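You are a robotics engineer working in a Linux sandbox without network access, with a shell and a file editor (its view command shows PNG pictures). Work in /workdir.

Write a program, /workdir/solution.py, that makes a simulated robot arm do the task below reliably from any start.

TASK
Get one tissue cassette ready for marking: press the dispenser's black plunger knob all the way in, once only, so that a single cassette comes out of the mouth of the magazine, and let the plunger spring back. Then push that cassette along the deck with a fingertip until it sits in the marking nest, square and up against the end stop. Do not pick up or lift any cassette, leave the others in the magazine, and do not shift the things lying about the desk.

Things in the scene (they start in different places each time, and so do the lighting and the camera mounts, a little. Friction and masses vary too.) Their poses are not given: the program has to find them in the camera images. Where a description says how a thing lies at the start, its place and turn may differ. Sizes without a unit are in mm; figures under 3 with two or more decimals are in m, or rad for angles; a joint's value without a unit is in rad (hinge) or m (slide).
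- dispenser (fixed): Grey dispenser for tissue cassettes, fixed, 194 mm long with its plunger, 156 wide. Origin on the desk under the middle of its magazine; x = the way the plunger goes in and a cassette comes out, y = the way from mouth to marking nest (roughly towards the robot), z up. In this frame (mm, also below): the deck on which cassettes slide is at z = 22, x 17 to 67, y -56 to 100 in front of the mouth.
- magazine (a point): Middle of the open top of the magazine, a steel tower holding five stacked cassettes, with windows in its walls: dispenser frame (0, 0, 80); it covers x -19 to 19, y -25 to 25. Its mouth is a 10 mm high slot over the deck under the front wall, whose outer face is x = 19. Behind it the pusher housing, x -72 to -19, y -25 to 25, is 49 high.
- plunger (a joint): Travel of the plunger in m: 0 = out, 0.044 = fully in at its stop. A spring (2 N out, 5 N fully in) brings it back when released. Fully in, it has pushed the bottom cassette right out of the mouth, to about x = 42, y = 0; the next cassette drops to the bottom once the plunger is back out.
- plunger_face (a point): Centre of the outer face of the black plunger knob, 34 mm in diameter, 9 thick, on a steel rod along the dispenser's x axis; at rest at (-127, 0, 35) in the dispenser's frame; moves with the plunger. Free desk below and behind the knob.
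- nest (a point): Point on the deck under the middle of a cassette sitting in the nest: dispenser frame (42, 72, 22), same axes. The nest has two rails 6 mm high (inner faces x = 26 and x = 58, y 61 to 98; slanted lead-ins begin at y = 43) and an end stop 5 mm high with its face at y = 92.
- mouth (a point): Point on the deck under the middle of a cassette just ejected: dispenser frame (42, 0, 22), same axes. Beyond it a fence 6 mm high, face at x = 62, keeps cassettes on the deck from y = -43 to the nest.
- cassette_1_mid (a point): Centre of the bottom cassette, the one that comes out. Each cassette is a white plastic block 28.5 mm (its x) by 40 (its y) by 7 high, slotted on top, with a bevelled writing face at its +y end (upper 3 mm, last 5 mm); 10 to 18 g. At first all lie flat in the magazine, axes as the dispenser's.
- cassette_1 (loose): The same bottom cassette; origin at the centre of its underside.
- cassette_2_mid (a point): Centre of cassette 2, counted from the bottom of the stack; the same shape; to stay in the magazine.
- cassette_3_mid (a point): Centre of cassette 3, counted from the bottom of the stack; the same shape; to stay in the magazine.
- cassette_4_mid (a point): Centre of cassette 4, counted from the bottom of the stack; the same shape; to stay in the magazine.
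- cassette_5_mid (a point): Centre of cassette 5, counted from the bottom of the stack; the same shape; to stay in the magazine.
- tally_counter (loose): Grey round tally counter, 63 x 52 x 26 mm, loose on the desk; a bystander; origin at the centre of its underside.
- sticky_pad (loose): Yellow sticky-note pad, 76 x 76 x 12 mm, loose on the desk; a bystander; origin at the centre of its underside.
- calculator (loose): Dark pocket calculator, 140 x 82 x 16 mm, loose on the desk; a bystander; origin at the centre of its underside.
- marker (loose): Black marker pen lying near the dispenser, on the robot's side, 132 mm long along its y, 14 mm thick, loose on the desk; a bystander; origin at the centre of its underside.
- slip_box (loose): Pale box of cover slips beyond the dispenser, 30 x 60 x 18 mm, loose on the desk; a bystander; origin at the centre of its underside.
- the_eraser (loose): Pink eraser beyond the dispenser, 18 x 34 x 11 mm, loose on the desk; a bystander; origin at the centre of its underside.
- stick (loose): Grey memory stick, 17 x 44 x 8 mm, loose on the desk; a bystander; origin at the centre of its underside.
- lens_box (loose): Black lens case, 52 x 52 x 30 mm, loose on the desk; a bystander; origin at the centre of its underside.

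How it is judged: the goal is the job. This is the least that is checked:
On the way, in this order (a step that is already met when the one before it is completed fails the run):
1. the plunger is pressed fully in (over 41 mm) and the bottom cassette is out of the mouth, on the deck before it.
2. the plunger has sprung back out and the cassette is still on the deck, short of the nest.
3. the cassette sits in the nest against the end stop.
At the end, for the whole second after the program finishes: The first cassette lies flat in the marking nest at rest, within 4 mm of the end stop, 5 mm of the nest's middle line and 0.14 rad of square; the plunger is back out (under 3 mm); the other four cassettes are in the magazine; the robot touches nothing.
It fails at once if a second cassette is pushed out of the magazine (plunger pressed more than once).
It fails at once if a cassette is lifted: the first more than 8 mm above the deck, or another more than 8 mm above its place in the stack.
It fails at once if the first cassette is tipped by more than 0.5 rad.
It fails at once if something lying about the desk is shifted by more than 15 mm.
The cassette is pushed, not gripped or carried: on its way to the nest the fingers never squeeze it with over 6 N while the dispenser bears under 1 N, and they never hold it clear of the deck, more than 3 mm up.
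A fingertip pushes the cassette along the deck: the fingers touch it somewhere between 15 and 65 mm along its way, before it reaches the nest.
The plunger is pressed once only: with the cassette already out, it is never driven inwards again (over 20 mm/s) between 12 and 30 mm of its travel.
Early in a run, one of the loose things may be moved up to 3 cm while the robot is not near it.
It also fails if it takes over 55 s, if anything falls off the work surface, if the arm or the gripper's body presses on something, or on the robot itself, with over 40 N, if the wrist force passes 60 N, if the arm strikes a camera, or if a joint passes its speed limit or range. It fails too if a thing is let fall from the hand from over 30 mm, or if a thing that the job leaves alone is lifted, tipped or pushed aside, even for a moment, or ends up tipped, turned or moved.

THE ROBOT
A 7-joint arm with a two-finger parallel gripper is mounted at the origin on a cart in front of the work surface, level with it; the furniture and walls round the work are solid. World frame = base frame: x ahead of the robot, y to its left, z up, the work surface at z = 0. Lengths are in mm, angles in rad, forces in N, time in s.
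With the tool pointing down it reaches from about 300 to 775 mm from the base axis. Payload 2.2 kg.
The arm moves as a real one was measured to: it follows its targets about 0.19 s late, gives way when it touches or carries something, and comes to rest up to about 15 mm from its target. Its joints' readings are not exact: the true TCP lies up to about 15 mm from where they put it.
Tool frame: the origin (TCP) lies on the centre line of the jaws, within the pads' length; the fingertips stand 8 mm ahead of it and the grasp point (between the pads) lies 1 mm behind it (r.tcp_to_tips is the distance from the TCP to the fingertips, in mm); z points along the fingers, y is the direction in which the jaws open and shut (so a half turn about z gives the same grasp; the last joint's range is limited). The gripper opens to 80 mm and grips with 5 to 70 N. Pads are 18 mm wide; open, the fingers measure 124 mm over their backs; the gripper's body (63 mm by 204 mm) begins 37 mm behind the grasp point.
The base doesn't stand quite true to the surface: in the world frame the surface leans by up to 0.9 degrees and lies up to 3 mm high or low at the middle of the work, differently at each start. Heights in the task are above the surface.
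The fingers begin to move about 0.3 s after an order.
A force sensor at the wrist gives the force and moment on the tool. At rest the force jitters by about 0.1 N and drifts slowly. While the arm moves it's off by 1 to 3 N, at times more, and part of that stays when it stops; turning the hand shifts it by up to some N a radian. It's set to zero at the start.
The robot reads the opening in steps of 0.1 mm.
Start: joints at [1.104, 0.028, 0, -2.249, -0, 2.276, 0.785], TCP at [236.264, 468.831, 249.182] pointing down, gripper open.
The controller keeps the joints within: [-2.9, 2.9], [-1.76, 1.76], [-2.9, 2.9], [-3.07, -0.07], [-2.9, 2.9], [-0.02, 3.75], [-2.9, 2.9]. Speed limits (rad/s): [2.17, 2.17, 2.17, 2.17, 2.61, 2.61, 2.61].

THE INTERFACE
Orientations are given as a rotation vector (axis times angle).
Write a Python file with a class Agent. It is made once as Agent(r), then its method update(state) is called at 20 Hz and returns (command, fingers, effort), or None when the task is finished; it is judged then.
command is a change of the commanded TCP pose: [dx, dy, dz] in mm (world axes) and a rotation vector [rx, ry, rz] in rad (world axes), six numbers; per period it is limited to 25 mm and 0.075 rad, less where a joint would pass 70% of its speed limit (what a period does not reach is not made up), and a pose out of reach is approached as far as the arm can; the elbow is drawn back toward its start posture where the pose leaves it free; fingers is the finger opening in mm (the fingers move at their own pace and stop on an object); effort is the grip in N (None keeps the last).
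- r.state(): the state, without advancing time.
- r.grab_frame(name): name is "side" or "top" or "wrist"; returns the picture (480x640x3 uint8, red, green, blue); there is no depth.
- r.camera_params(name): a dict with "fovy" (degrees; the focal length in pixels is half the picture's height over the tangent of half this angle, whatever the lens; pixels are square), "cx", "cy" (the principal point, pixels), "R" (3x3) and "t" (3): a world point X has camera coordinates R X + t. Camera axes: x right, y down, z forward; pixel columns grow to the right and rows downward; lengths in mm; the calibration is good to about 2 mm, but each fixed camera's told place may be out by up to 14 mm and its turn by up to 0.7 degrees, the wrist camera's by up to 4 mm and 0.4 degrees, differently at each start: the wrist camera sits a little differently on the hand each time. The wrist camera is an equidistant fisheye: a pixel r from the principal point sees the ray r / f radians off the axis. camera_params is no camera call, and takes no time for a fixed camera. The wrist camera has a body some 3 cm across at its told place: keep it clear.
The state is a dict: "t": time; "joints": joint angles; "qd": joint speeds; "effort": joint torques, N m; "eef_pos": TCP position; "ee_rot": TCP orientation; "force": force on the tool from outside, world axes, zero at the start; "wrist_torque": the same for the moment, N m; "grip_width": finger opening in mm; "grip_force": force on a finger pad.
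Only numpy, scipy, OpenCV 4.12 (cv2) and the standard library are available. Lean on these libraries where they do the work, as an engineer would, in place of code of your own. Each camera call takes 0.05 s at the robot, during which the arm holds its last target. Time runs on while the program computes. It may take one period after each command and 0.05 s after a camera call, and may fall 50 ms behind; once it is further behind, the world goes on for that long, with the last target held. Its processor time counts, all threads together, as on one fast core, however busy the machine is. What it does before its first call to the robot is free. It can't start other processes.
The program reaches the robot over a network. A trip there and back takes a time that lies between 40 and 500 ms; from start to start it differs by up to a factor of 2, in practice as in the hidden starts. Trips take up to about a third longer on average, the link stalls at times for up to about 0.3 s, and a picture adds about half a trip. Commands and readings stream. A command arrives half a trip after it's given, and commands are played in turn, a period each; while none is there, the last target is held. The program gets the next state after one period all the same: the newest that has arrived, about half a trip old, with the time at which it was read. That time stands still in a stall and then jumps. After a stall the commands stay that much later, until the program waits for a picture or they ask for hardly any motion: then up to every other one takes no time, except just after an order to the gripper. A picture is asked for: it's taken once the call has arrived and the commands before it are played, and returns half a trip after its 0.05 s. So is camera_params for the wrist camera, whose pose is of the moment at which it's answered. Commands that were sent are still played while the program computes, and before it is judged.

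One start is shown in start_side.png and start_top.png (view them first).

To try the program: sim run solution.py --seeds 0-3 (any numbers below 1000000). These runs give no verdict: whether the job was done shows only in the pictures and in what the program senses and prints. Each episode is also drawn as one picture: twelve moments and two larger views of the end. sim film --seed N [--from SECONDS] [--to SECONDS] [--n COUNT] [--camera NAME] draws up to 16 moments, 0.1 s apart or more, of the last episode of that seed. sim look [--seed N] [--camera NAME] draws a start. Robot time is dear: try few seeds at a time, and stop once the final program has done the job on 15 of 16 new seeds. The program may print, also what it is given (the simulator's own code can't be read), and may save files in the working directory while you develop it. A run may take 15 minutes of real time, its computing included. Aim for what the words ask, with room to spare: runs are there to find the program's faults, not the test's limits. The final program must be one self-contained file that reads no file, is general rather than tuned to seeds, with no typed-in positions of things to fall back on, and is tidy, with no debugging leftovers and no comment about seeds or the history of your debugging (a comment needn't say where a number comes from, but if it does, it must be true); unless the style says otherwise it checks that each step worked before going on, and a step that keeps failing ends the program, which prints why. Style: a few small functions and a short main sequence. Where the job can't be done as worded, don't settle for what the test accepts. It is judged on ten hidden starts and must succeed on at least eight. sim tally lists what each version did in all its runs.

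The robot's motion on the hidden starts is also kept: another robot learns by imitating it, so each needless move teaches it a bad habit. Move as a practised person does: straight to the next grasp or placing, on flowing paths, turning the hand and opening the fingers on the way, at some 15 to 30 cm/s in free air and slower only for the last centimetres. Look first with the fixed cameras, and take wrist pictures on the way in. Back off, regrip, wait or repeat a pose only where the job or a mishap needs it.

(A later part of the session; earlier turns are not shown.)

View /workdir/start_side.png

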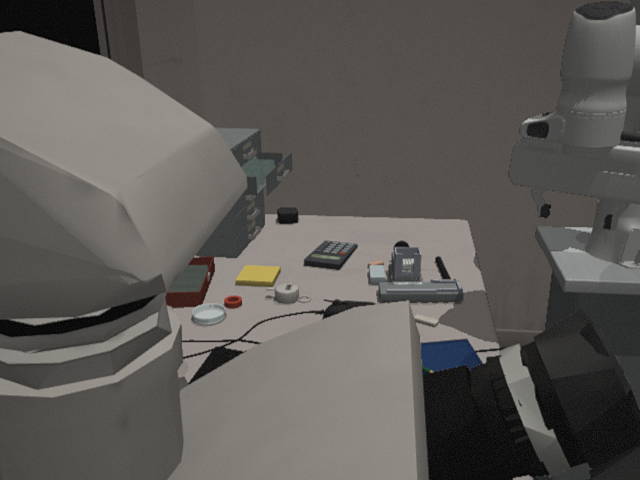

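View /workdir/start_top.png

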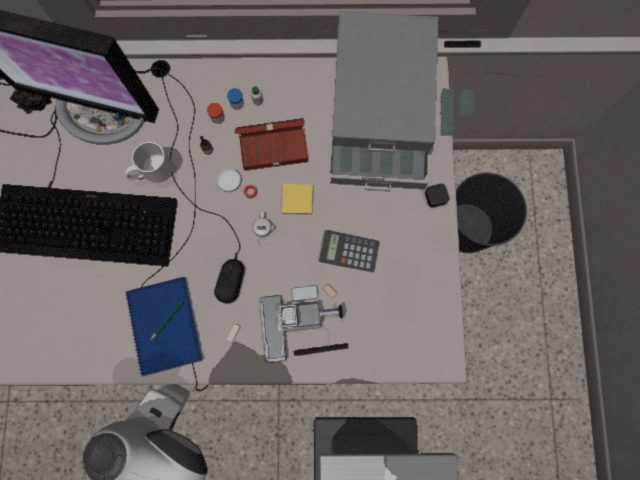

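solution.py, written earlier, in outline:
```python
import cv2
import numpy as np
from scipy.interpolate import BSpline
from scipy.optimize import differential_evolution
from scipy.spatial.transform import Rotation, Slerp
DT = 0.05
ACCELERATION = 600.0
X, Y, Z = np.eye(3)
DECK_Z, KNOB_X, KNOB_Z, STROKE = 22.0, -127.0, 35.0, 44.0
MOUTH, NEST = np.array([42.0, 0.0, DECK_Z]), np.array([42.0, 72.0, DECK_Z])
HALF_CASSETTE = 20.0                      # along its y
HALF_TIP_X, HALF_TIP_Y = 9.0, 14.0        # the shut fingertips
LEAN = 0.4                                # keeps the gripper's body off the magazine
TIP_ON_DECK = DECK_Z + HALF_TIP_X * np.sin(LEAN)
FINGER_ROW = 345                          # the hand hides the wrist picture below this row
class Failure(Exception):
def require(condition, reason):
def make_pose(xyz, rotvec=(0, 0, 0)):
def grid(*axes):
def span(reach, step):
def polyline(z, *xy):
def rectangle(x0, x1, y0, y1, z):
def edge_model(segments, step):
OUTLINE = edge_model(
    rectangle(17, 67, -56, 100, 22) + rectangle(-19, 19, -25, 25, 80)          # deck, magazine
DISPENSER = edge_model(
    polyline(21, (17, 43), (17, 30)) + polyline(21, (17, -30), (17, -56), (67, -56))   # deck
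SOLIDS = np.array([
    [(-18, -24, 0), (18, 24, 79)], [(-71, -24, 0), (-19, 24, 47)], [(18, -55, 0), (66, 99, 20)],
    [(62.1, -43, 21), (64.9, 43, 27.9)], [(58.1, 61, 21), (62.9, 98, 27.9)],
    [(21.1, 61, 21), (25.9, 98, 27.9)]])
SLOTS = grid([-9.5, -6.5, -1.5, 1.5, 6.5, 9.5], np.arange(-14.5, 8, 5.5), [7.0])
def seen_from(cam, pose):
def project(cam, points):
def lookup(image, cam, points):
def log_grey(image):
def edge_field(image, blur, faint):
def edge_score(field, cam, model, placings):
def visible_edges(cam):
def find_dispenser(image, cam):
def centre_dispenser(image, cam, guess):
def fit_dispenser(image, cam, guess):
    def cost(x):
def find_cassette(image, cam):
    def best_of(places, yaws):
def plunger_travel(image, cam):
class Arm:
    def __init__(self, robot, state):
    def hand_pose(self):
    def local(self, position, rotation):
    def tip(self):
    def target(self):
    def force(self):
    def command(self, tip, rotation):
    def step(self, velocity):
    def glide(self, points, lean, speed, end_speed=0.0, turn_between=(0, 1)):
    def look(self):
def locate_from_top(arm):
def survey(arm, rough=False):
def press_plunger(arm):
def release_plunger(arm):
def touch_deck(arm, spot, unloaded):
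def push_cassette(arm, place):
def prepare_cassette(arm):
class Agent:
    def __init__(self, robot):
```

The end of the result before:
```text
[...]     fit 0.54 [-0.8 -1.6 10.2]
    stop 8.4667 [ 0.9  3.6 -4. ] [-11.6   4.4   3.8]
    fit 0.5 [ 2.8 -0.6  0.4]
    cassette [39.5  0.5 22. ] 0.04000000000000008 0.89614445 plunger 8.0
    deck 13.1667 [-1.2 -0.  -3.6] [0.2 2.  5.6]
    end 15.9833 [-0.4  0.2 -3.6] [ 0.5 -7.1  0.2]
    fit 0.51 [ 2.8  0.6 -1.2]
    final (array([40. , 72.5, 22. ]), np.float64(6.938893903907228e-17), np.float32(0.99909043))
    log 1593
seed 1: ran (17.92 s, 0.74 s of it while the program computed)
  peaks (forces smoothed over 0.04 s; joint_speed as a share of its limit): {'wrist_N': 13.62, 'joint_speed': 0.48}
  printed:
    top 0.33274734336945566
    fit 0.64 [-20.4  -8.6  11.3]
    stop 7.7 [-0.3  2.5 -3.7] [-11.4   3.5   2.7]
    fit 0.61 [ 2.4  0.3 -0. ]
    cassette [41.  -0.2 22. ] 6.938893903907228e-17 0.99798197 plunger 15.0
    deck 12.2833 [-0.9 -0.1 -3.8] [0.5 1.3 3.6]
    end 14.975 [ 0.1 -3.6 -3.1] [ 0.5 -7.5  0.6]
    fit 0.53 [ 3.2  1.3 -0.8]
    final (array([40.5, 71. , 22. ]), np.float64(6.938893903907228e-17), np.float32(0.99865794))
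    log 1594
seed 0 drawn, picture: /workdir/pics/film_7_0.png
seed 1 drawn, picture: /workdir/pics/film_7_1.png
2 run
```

View /workdir/pics/film_7_0.png

```bash
cd /workdir; cat > show.py <<'E'
from solution import *
import pickle,sys
rows=[]
for n in sys.argv[1:]:
    p=pickle.load(open('d/r%05d.pkl'%int(n),'rb')); row=[]
    fr=[x[2] for x in p['pics'][1:]]+[p['log'][-1][4]]
    for (im,cam,_,st),T in zip(p['pics'],fr):
        c=seen_from(cam,T); k=2
        v=cv2.resize((255*(im/255.)**.7).astype(np.uint8),None,fx=k,fy=k,interpolation=cv2.INTER_CUBIC)
        a=np.linspace(0,6.28,20); K=np.c_[0*a-125,17*np.cos(a),35+17*np.sin(a)]
        for u,w in (project(c,np.vstack([visible_edges(c)[0],K]))+.5)*k: cv2.circle(v,(int(u),int(w)),1,(255,0,0),-1)
        row.append(v[40:840,200:950])
    rows.append(np.hstack((row+[row[0]*0]*2)[:3]))
cv2.imwrite('a.png',np.vstack(rows)[...,::-1])
E
cat > tr.py <<'E'
import pickle,sys,numpy as np
np.set_printoptions(suppress=True,precision=1,floatmode='fixed')
p=pickle.load(open('d/r%05d.pkl'%int(sys.argv[1]),'rb'))
for st,tip,tg,f,_ in p['log'][::2]:
    if float(sys.argv[2])<st['t']<float(sys.argv[3]): print('%.2f'%st['t'],tip,tg,f,'%.2f'%abs(st['qd']).max())
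E
python3 show.py 1593 1594; python3 tr.py 1593 0 20
```

View /workdir/a.png

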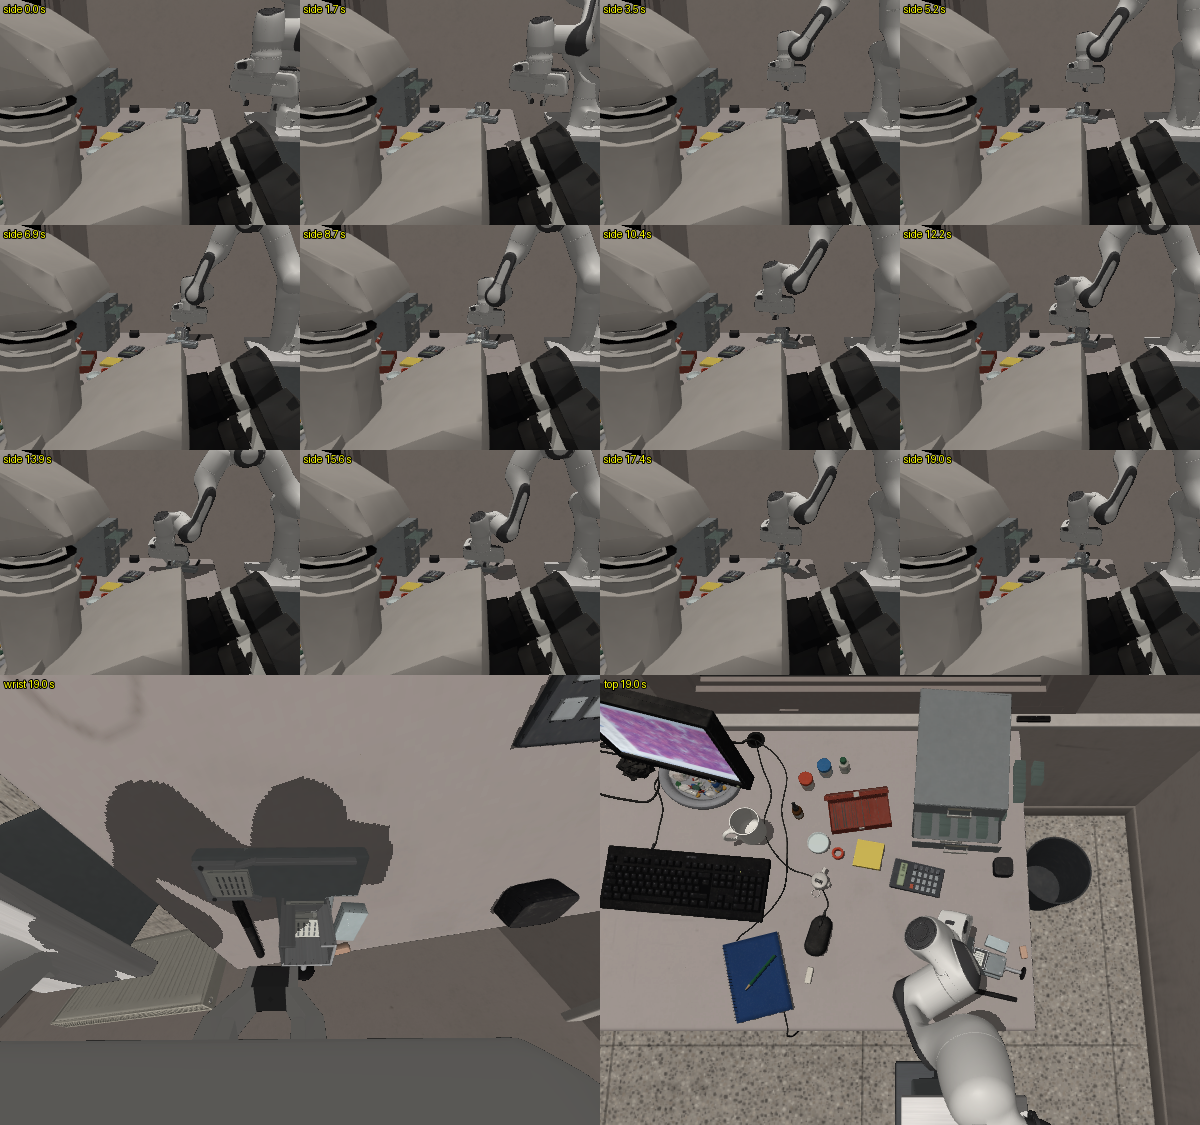

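```text
0.82 [410.0 401.3 238.7] [405.1 397.0 237.6] [-0.3 -0.0 -0.1] 0.00
0.91 [410.0 401.3 238.7] [396.3 389.4 235.7] [-0.0 -0.2  0.1] 0.00
1.02 [410.0 401.3 238.6] [383.1 378.0 232.8] [-0.1 -0.0 -0.1] 0.00
1.11 [409.2 400.8 237.9] [365.5 362.9 229.0] [0.5 0.4 0.2] 0.04
1.21 [405.6 397.3 235.0] [344.0 344.3 224.4] [ 1.2  0.5 -0.1] 0.11
1.30 [399.2 390.2 231.1] [321.8 325.1 219.6] [ 0.5  1.6 -0.2] 0.24
1.42 [385.4 374.7 225.8] [299.6 306.0 214.8] [ 1.0  1.2 -0.9] 0.40
1.52 [368.1 356.6 221.1] [277.4 286.8 210.0] [ 1.6  0.5 -0.3] 0.52
1.62 [346.7 335.7 216.6] [255.2 267.7 205.2] [0.9 0.6 0.4] 0.57
1.72 [323.5 314.7 212.4] [233.0 248.5 200.3] [ 1.3 -0.3 -0.3] 0.57
1.80 [304.4 298.5 209.1] [210.8 229.4 195.5] [ 0.3  0.7 -0.4] 0.58
1.91 [279.8 278.5 204.7] [188.6 210.2 190.7] [-0.1 -0.2  0.0] 0.60
2.02 [255.0 258.4 199.9] [166.4 191.1 185.9] [0.0 0.3 0.1] 0.64
2.11 [234.0 241.2 195.8] [144.2 171.9 181.1] [0.3 0.5 0.1] 0.68
2.22 [209.1 220.8 190.9] [122.0 152.8 176.3] [-0.8  1.2  0.1] 0.71
2.32 [186.2 202.0 186.5] [ 99.8 133.6 171.5] [0.9 1.1 1.1] 0.74
2.42 [163.4 183.7 182.5] [ 77.6 114.5 166.7] [ 0.3  0.3 -0.4] 0.77
2.51 [142.5 167.6 180.0] [ 55.4  95.3 161.9] [-0.8  1.2 -0.8] 0.80
2.62 [118.0 148.7 177.3] [ 33.2  76.1 157.1] [0.0 0.5 0.1] 0.82
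2.72 [ 94.8 132.1 173.4] [ 11.0  57.0 152.3] [ 1.5  0.8 -0.8] 0.82
2.82 [ 71.1 115.5 168.8] [-10.5  38.4 147.6] [ 0.2  0.7 -0.1] 0.83
2.92 [ 48.5  98.3 164.5] [-28.1  23.2 143.8] [ 0.3  0.2 -0.2] 0.91
3.02 [ 27.0  80.4 160.6] [-41.3  11.9 141.0] [-1.8  1.1  1.3] 0.96
3.12 [  5.9  62.2 156.6] [-50.0   4.3 139.1] [-0.0  0.3 -0.3] 0.94
3.22 [-14.1  44.8 152.5] [-54.2   0.7 138.2] [-1.2  0.6  0.9] 0.80
3.32 [-31.7  29.7 148.4] [-55.0   0.0 138.0] [-1.5 -0.5 -0.0] 0.61
3.42 [-45.9  18.0 144.8] [-55.0   0.0 138.0] [-1.2  1.0  0.4] 0.40
3.52 [-54.6  10.2 141.7] [-55.0   0.0 138.0] [-0.5  0.4 -0.5] 0.25
3.62 [-57.8   6.2 139.6] [-55.0   0.0 138.0] [-0.8  0.8 -0.5] 0.19
3.69 [-57.6   5.1 138.6] [-55.0   0.0 138.0] [-0.4  0.8 -0.2] 0.18
3.82 [-55.5   4.8 138.0] [-55.0   0.0 138.0] [0.2 0.6 0.1] 0.16
3.92 [-54.5   4.8 137.8] [-55.0   0.0 138.0] [-0.0  1.1 -0.3] 0.15
4.01 [-54.2   4.8 137.6] [-55.0   0.0 138.0] [0.2 1.1 0.1] 0.15
4.12 [-54.2   4.7 137.3] [-55.0   0.0 138.0] [-0.3  0.9  0.1] 0.15
4.22 [-54.1   4.6 137.1] [-55.0   0.0 138.0] [0.1 0.8 0.5] 0.14
4.32 [-54.0   4.5 136.9] [-55.0   0.0 138.0] [0.2 1.0 0.1] 0.13
4.42 [-53.8   4.4 136.8] [-55.0   0.0 138.0] [0.1 1.1 0.1] 0.13
4.51 [-53.6   4.4 136.6] [-55.0   0.0 138.0] [-0.2  0.9  0.0] 0.12
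4.62 [-53.4   4.3 136.5] [-55.0   0.0 138.0] [-0.4  1.1  0.0] 0.12
4.72 [-53.2   4.3 136.3] [-55.0   0.0 138.0] [-0.1  1.1  0.3] 0.11
4.82 [-50.3   7.1 127.4] [-53.2   3.0 129.4] [-0.2  1.1  0.2] 0.11
5.47 [-50.4   7.0 127.4] [-58.9   2.8 129.2] [-0.2  1.2  0.3] 0.00
5.58 [-50.3   7.0 127.4] [-70.7   2.5 128.3] [-0.1  1.0 -0.0] 0.00
5.67 [-50.5   7.0 127.3] [-88.3   2.0 126.3] [0.1 0.8 0.5] 0.05
5.78 [-52.4   6.9 127.3] [-109.7    1.4  122.2] [0.4 1.0 0.6] 0.12
5.88 [-58.9   6.4 127.3] [-130.3    0.8  115.3] [0.7 0.7 0.6] 0.21
5.97 [-71.7   5.4 127.6] [-148.6    0.3  103.4] [0.6 0.6 1.0] 0.35
6.08 [-90.1   4.5 126.9] [-159.2    0.0   84.7] [1.1 1.2 1.0] 0.47
6.17 [-110.3    4.2  124.3] [-159.6    0.0   62.9] [-0.4  1.4  1.5] 0.53
6.28 [-134.3    5.0  117.3] [-157.0    0.0   43.4] [-0.8  1.8  1.2] 0.62
6.38 [-152.2    6.3  105.7] [-151.1    0.0   31.1] [-1.4  0.6  0.8] 0.55
6.47 [-161.2    7.7   88.5] [-144.0   -0.0   28.0] [-1.4  1.8  1.4] 0.50
6.58 [-161.4    8.5   67.7] [-139.0    0.0   28.0] [-1.5  1.9  0.3] 0.56
6.67 [-156.1    8.8   47.6] [-134.0    0.0   28.0] [-0.6  1.1 -0.0] 0.48
6.76 [-149.8    8.7   34.8] [-129.0   -0.0   28.0] [-0.4  1.5 -0.5] 0.33
6.87 [-142.2    7.8   26.4] [-124.0    0.0   28.0] [ 0.3  1.4 -0.1] 0.12
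6.97 [-136.7    6.2   25.3] [-119.0   -0.0   28.0] [0.0 1.4 0.7] 0.08
7.08 [-134.5    5.8   25.3] [-114.0   -0.0   28.0] [-2.6  3.0  1.0] 0.06
7.17 [-132.9    5.7   25.1] [-109.0    0.0   28.0] [-2.9  3.5  1.8] 0.08
7.28 [-129.9    5.4   25.0] [-104.0    0.0   28.0] [-3.5  3.2  1.7] 0.10
7.38 [-125.9    5.2   24.7] [-99.0   0.0  28.0] [-3.5  3.0  2.4] 0.11
7.47 [-122.1    4.9   24.5] [-94.0   0.0  28.0] [-3.9  3.7  2.5] 0.13
7.58 [-117.5    4.6   24.4] [-90.2   0.0  28.0] [-3.9  3.7  2.3] 0.14
7.67 [-113.1    4.4   24.3] [-87.7   0.0  28.0] [-4.4  4.3  2.7] 0.14
7.78 [-108.6    4.2   24.2] [-85.2   0.0  28.0] [-4.4  4.3  2.9] 0.14
7.88 [-104.3    4.0   24.1] [-82.7   0.0  28.0] [-4.3  4.5  3.2] 0.12
7.97 [-101.2    3.9   24.1] [-80.2   0.0  28.0] [-5.0  4.7  3.2] 0.10
8.07 [-98.7   3.9  24.1] [-77.7   0.0  28.0] [-4.6  4.5  3.1] 0.08
8.17 [-97.0   3.8  24.1] [-75.2   0.0  28.0] [-5.3  4.9  3.1] 0.08
8.28 [-95.0   3.8  24.0] [-72.7   0.0  28.0] [-5.4  4.4  2.9] 0.08
8.37 [-93.1   3.7  24.0] [-70.2   0.0  28.0] [-6.1  4.3  2.7] 0.08
8.47 [-91.1   3.6  24.0] [-70.0   0.0  28.0] [-11.8   5.5   4.0] 0.08
8.57 [-91.2   3.7  24.0] [-75.7   0.0  28.0] [-9.9  5.0  3.4] 0.05
8.67 [-91.1   3.7  24.1] [-87.5   0.0  28.0] [-11.1   5.0   3.4] 0.05
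8.78 [-91.1   3.7  24.1] [-105.2    0.0   28.0] [-11.0   4.4   3.3] 0.03
8.88 [-91.3   3.7  24.1] [-125.1    0.0   28.0] [-6.8  4.4  2.4] 0.00
8.97 [-92.2   3.7  24.1] [-145.0    0.0   28.1] [-4.5  4.0  2.5] 0.07
9.07 [-97.6   3.9  24.1] [-151.9    0.0   45.5] [-3.1  4.8  2.5] 0.21
9.18 [-112.5    4.4   24.3] [-149.0   -1.0   64.9] [-1.8  3.1  0.1] 0.37
9.28 [-131.4    5.0   24.9] [-137.7   -5.0   80.7] [-1.1  1.6 -0.4] 0.42
9.37 [-147.5    3.8   27.7] [-123.0  -10.1   92.9] [-1.4  1.3 -1.0] 0.29
9.45 [-155.6    0.8   35.1] [-106.5  -15.5  102.6] [-1.7  1.3 -0.4] 0.27
9.57 [-152.1   -4.6   54.4] [-88.4 -20.2 109.2] [-1.3  0.9 -0.3] 0.43
9.68 [-140.2  -10.1   72.5] [-69.4 -24.3 113.6] [-1.3  0.3  1.5] 0.46
9.78 [-124.4  -14.9   87.8] [-50.1 -27.9 116.6] [-0.8  1.2  0.8] 0.77
9.87 [-106.8  -18.6   98.0] [-30.6 -31.2 118.5] [-1.0  1.5  0.4] 1.04
9.97 [-84.0 -22.0 105.7] [-11.4 -34.2 119.5] [-0.2  2.7  0.1] 1.22
10.07 [-62.9 -24.0 109.8] [  3.2 -36.4 119.9] [ 0.5  1.6 -0.5] 1.23
10.18 [-42.2 -24.7 114.1] [ 12.0 -37.6 120.0] [ 0.3  1.7 -0.7] 1.12
10.28 [-22.2 -25.5 118.2] [ 15.0 -38.0 120.0] [-1.0  2.0 -0.8] 0.94
10.38 [ -3.5 -26.9 120.9] [ 15.0 -38.0 120.0] [-0.1  1.2 -1.4] 0.70
10.47 [ 10.4 -28.4 121.6] [ 15.0 -38.0 120.0] [ 1.2  0.8 -1.3] 0.48
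10.57 [ 20.6 -30.2 120.6] [ 15.0 -38.0 120.0] [ 0.2  1.4 -1.3] 0.22
10.66 [ 23.4 -31.7 119.3] [ 15.0 -38.0 120.0] [-0.2  0.6 -1.6] 0.10
10.78 [ 21.8 -33.4 117.9] [ 15.0 -38.0 120.0] [-0.8  1.5 -1.6] 0.05
10.88 [ 19.2 -34.4 117.6] [ 15.0 -38.0 120.0] [-0.9  1.3 -1.7] 0.04
11.33 [ 14.4 -33.3 117.7] [ 14.0 -36.7 118.2] [-0.6  1.4 -2.0] 0.00
11.43 [ 14.4 -33.3 117.7] [ 21.1 -37.9 113.2] [-0.6  1.2 -2.0] 0.00
11.53 [ 14.4 -33.3 117.7] [ 31.8 -39.7 104.2] [-0.7  1.3 -2.0] 0.00
11.63 [ 15.0 -33.3 117.6] [ 41.1 -41.4  92.9] [-1.2  1.5 -1.2] 0.02
11.73 [ 17.7 -33.6 116.3] [ 45.4 -42.5  78.9] [-1.5  0.6 -1.3] 0.09
11.83 [ 24.1 -34.4 112.2] [ 43.1 -42.5  64.3] [-1.6  1.6 -1.3] 0.20
11.93 [ 32.9 -35.1 104.5] [ 41.6 -42.5  49.6] [-1.0  0.1 -1.1] 0.30
12.03 [ 40.9 -35.1  93.2] [ 41.1 -42.5  38.6] [-0.7  1.1 -1.9] 0.36
12.12 [ 44.4 -34.4  81.7] [ 41.0 -42.5  33.5] [-0.1  0.9 -1.4] 0.36
12.23 [ 45.1 -33.9  63.7] [ 40.4 -43.5  31.3] [-0.1  1.4 -1.4] 0.36
12.33 [ 43.1 -33.9  48.9] [ 40.0 -44.5  29.1] [-0.2  1.2 -1.6] 0.31
12.42 [ 41.4 -34.2  39.4] [ 39.9 -45.5  26.9] [-0.4  2.2 -2.8] 0.23
12.53 [ 40.1 -35.2  32.3] [ 40.0 -46.5  24.7] [-0.3  1.6 -2.5] 0.12
12.62 [ 39.6 -36.9  29.9] [ 40.2 -47.4  22.5] [-0.7  1.3 -2.0] 0.06
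12.72 [ 39.4 -38.6  29.3] [ 40.4 -48.0  20.3] [-0.5  1.4 -1.6] 0.04
12.82 [ 39.5 -39.9  28.6] [ 40.6 -48.5  18.1] [-0.5  1.1 -1.8] 0.04
12.93 [ 39.6 -41.0  27.1] [ 40.8 -48.7  15.9] [-0.7  1.4 -1.7] 0.06
13.02 [ 39.7 -41.6  25.4] [ 41.0 -48.9  13.7] [-0.9  0.8 -1.9] 0.07
13.12 [ 39.8 -42.4  22.8] [ 41.2 -48.9  11.5] [-0.7  1.4 -1.4] 0.07
13.22 [ 39.9 -42.7  21.8] [ 41.4 -43.9  12.4] [-1.8  5.9  5.5] 0.04
13.32 [ 39.9 -42.8  22.0] [ 41.5 -38.9  13.1] [-2.0  5.7  3.5] 0.03
13.43 [ 40.0 -42.7  21.9] [ 41.7 -33.9  14.1] [-1.7  6.2  5.1] 0.03
13.53 [ 40.0 -42.5  21.9] [ 41.9 -28.9  14.9] [-1.5  3.6  4.1] 0.05
13.62 [ 40.0 -42.3  21.9] [ 42.0 -23.9  15.7] [-2.3  1.6  3.7] 0.06
13.72 [ 40.1 -42.2  21.7] [ 42.1 -18.9  16.8] [-2.5  0.9  6.0] 0.07
13.82 [ 40.2 -41.9  21.8] [ 42.3 -13.9  17.7] [-2.8 -2.1  4.3] 0.09
13.93 [ 40.2 -41.5  21.8] [42.4 -8.9 18.5] [-2.6 -3.8  4.0] 0.10
14.03 [ 40.8 -39.2  21.8] [42.5 -3.9 19.3] [-2.0 -3.2  3.4] 0.12
14.12 [ 41.8 -35.1  21.8] [42.4  1.1 20.0] [-1.8 -3.4  3.4] 0.16
14.23 [ 43.2 -28.4  21.8] [42.1  6.1 20.5] [-1.5 -2.5  2.7] 0.18
14.33 [ 44.2 -22.4  21.8] [41.6 11.1 21.0] [-1.1 -2.5  2.5] 0.18
14.43 [ 44.9 -16.4  21.8] [41.1 16.1 21.3] [-1.1 -2.2  1.3] 0.18
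14.53 [ 45.3 -10.6  21.8] [40.4 21.1 21.7] [-0.5 -2.3  2.1] 0.18
14.63 [45.4 -4.9 21.7] [39.8 26.1 22.0] [-1.0 -1.9  1.3] 0.17
14.73 [45.2  0.6 21.7] [39.2 31.1 22.3] [-0.6 -1.7  1.5] 0.18
14.82 [44.8  5.5 21.7] [38.6 36.1 22.6] [-0.3 -1.2  1.3] 0.17
14.93 [44.2 11.4 21.7] [38.1 39.6 22.7] [-0.5 -1.5  0.8] 0.17
15.03 [43.6 16.3 21.7] [37.6 41.6 22.9] [-0.7 -1.1  0.7] 0.17
15.13 [42.9 22.1 21.6] [37.3 43.6 23.0] [-0.3 -0.4  0.8] 0.17
15.23 [42.2 27.2 21.6] [37.1 45.6 23.1] [-0.5 -1.1  0.3] 0.15
15.33 [41.6 31.3 21.6] [37.0 47.6 23.1] [-0.2 -0.4 -0.0] 0.11
15.43 [41.1 34.3 21.6] [37.0 49.6 23.1] [-0.4 -0.6 -0.0] 0.08
15.53 [40.7 36.7 21.6] [37.0 51.6 23.1] [-0.6 -0.4 -0.1] 0.07
15.62 [40.5 38.1 21.7] [37.0 53.6 23.0] [-0.2 -2.5 -0.4] 0.06
15.72 [40.5 38.1 21.8] [37.1 55.6 22.8] [ 0.0 -3.5 -1.2] 0.05
15.83 [40.5 38.2 21.8] [37.2 57.6 22.5] [ 0.0 -4.3 -1.1] 0.03
15.93 [40.5 38.2 21.9] [37.3 59.6 22.2] [-0.1 -5.1 -1.9] 0.04
16.02 [40.6 38.3 21.9] [37.3 56.8 23.0] [-0.3 -5.9 -1.6] 0.04
16.12 [40.6 38.3 22.1] [37.5 49.4 27.2] [-0.3 -6.9 -1.6] 0.04
16.23 [40.6 38.4 22.3] [38.4 40.5 38.2] [-0.5 -7.7 -1.7] 0.03
16.32 [40.7 38.3 22.6] [39.7 34.2 54.5] [-0.7 -5.4 -1.5] 0.01
16.40 [40.7 38.2 22.8] [41.3 30.7 71.6] [-1.0 -3.1 -1.9] 0.01
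16.53 [40.5 37.9 24.7] [42.9 28.8 88.9] [-0.6  1.7 -2.5] 0.13
16.63 [39.8 36.0 31.7] [ 44.2  28.2 103.1] [-0.7  1.4 -2.9] 0.25
16.72 [40.0 32.5 41.7] [ 45.0  28.0 111.7] [ 0.1  1.8 -2.9] 0.34
16.83 [40.4 26.8 60.5] [ 45.3  28.0 114.5] [-0.4  0.9 -2.2] 0.41
16.93 [41.4 23.5 77.0] [ 45.3  28.0 114.5] [-0.8  0.3 -2.3] 0.39
17.02 [43.0 21.8 93.5] [ 45.3  28.0 114.5] [-0.7  1.4 -0.6] 0.34
17.13 [ 44.6  21.3 106.2] [ 45.3  28.0 114.5] [-0.5  1.2 -0.3] 0.20
17.23 [ 45.6  21.2 111.4] [ 45.3  28.0 114.5] [-0.9  1.0 -1.4] 0.07
```

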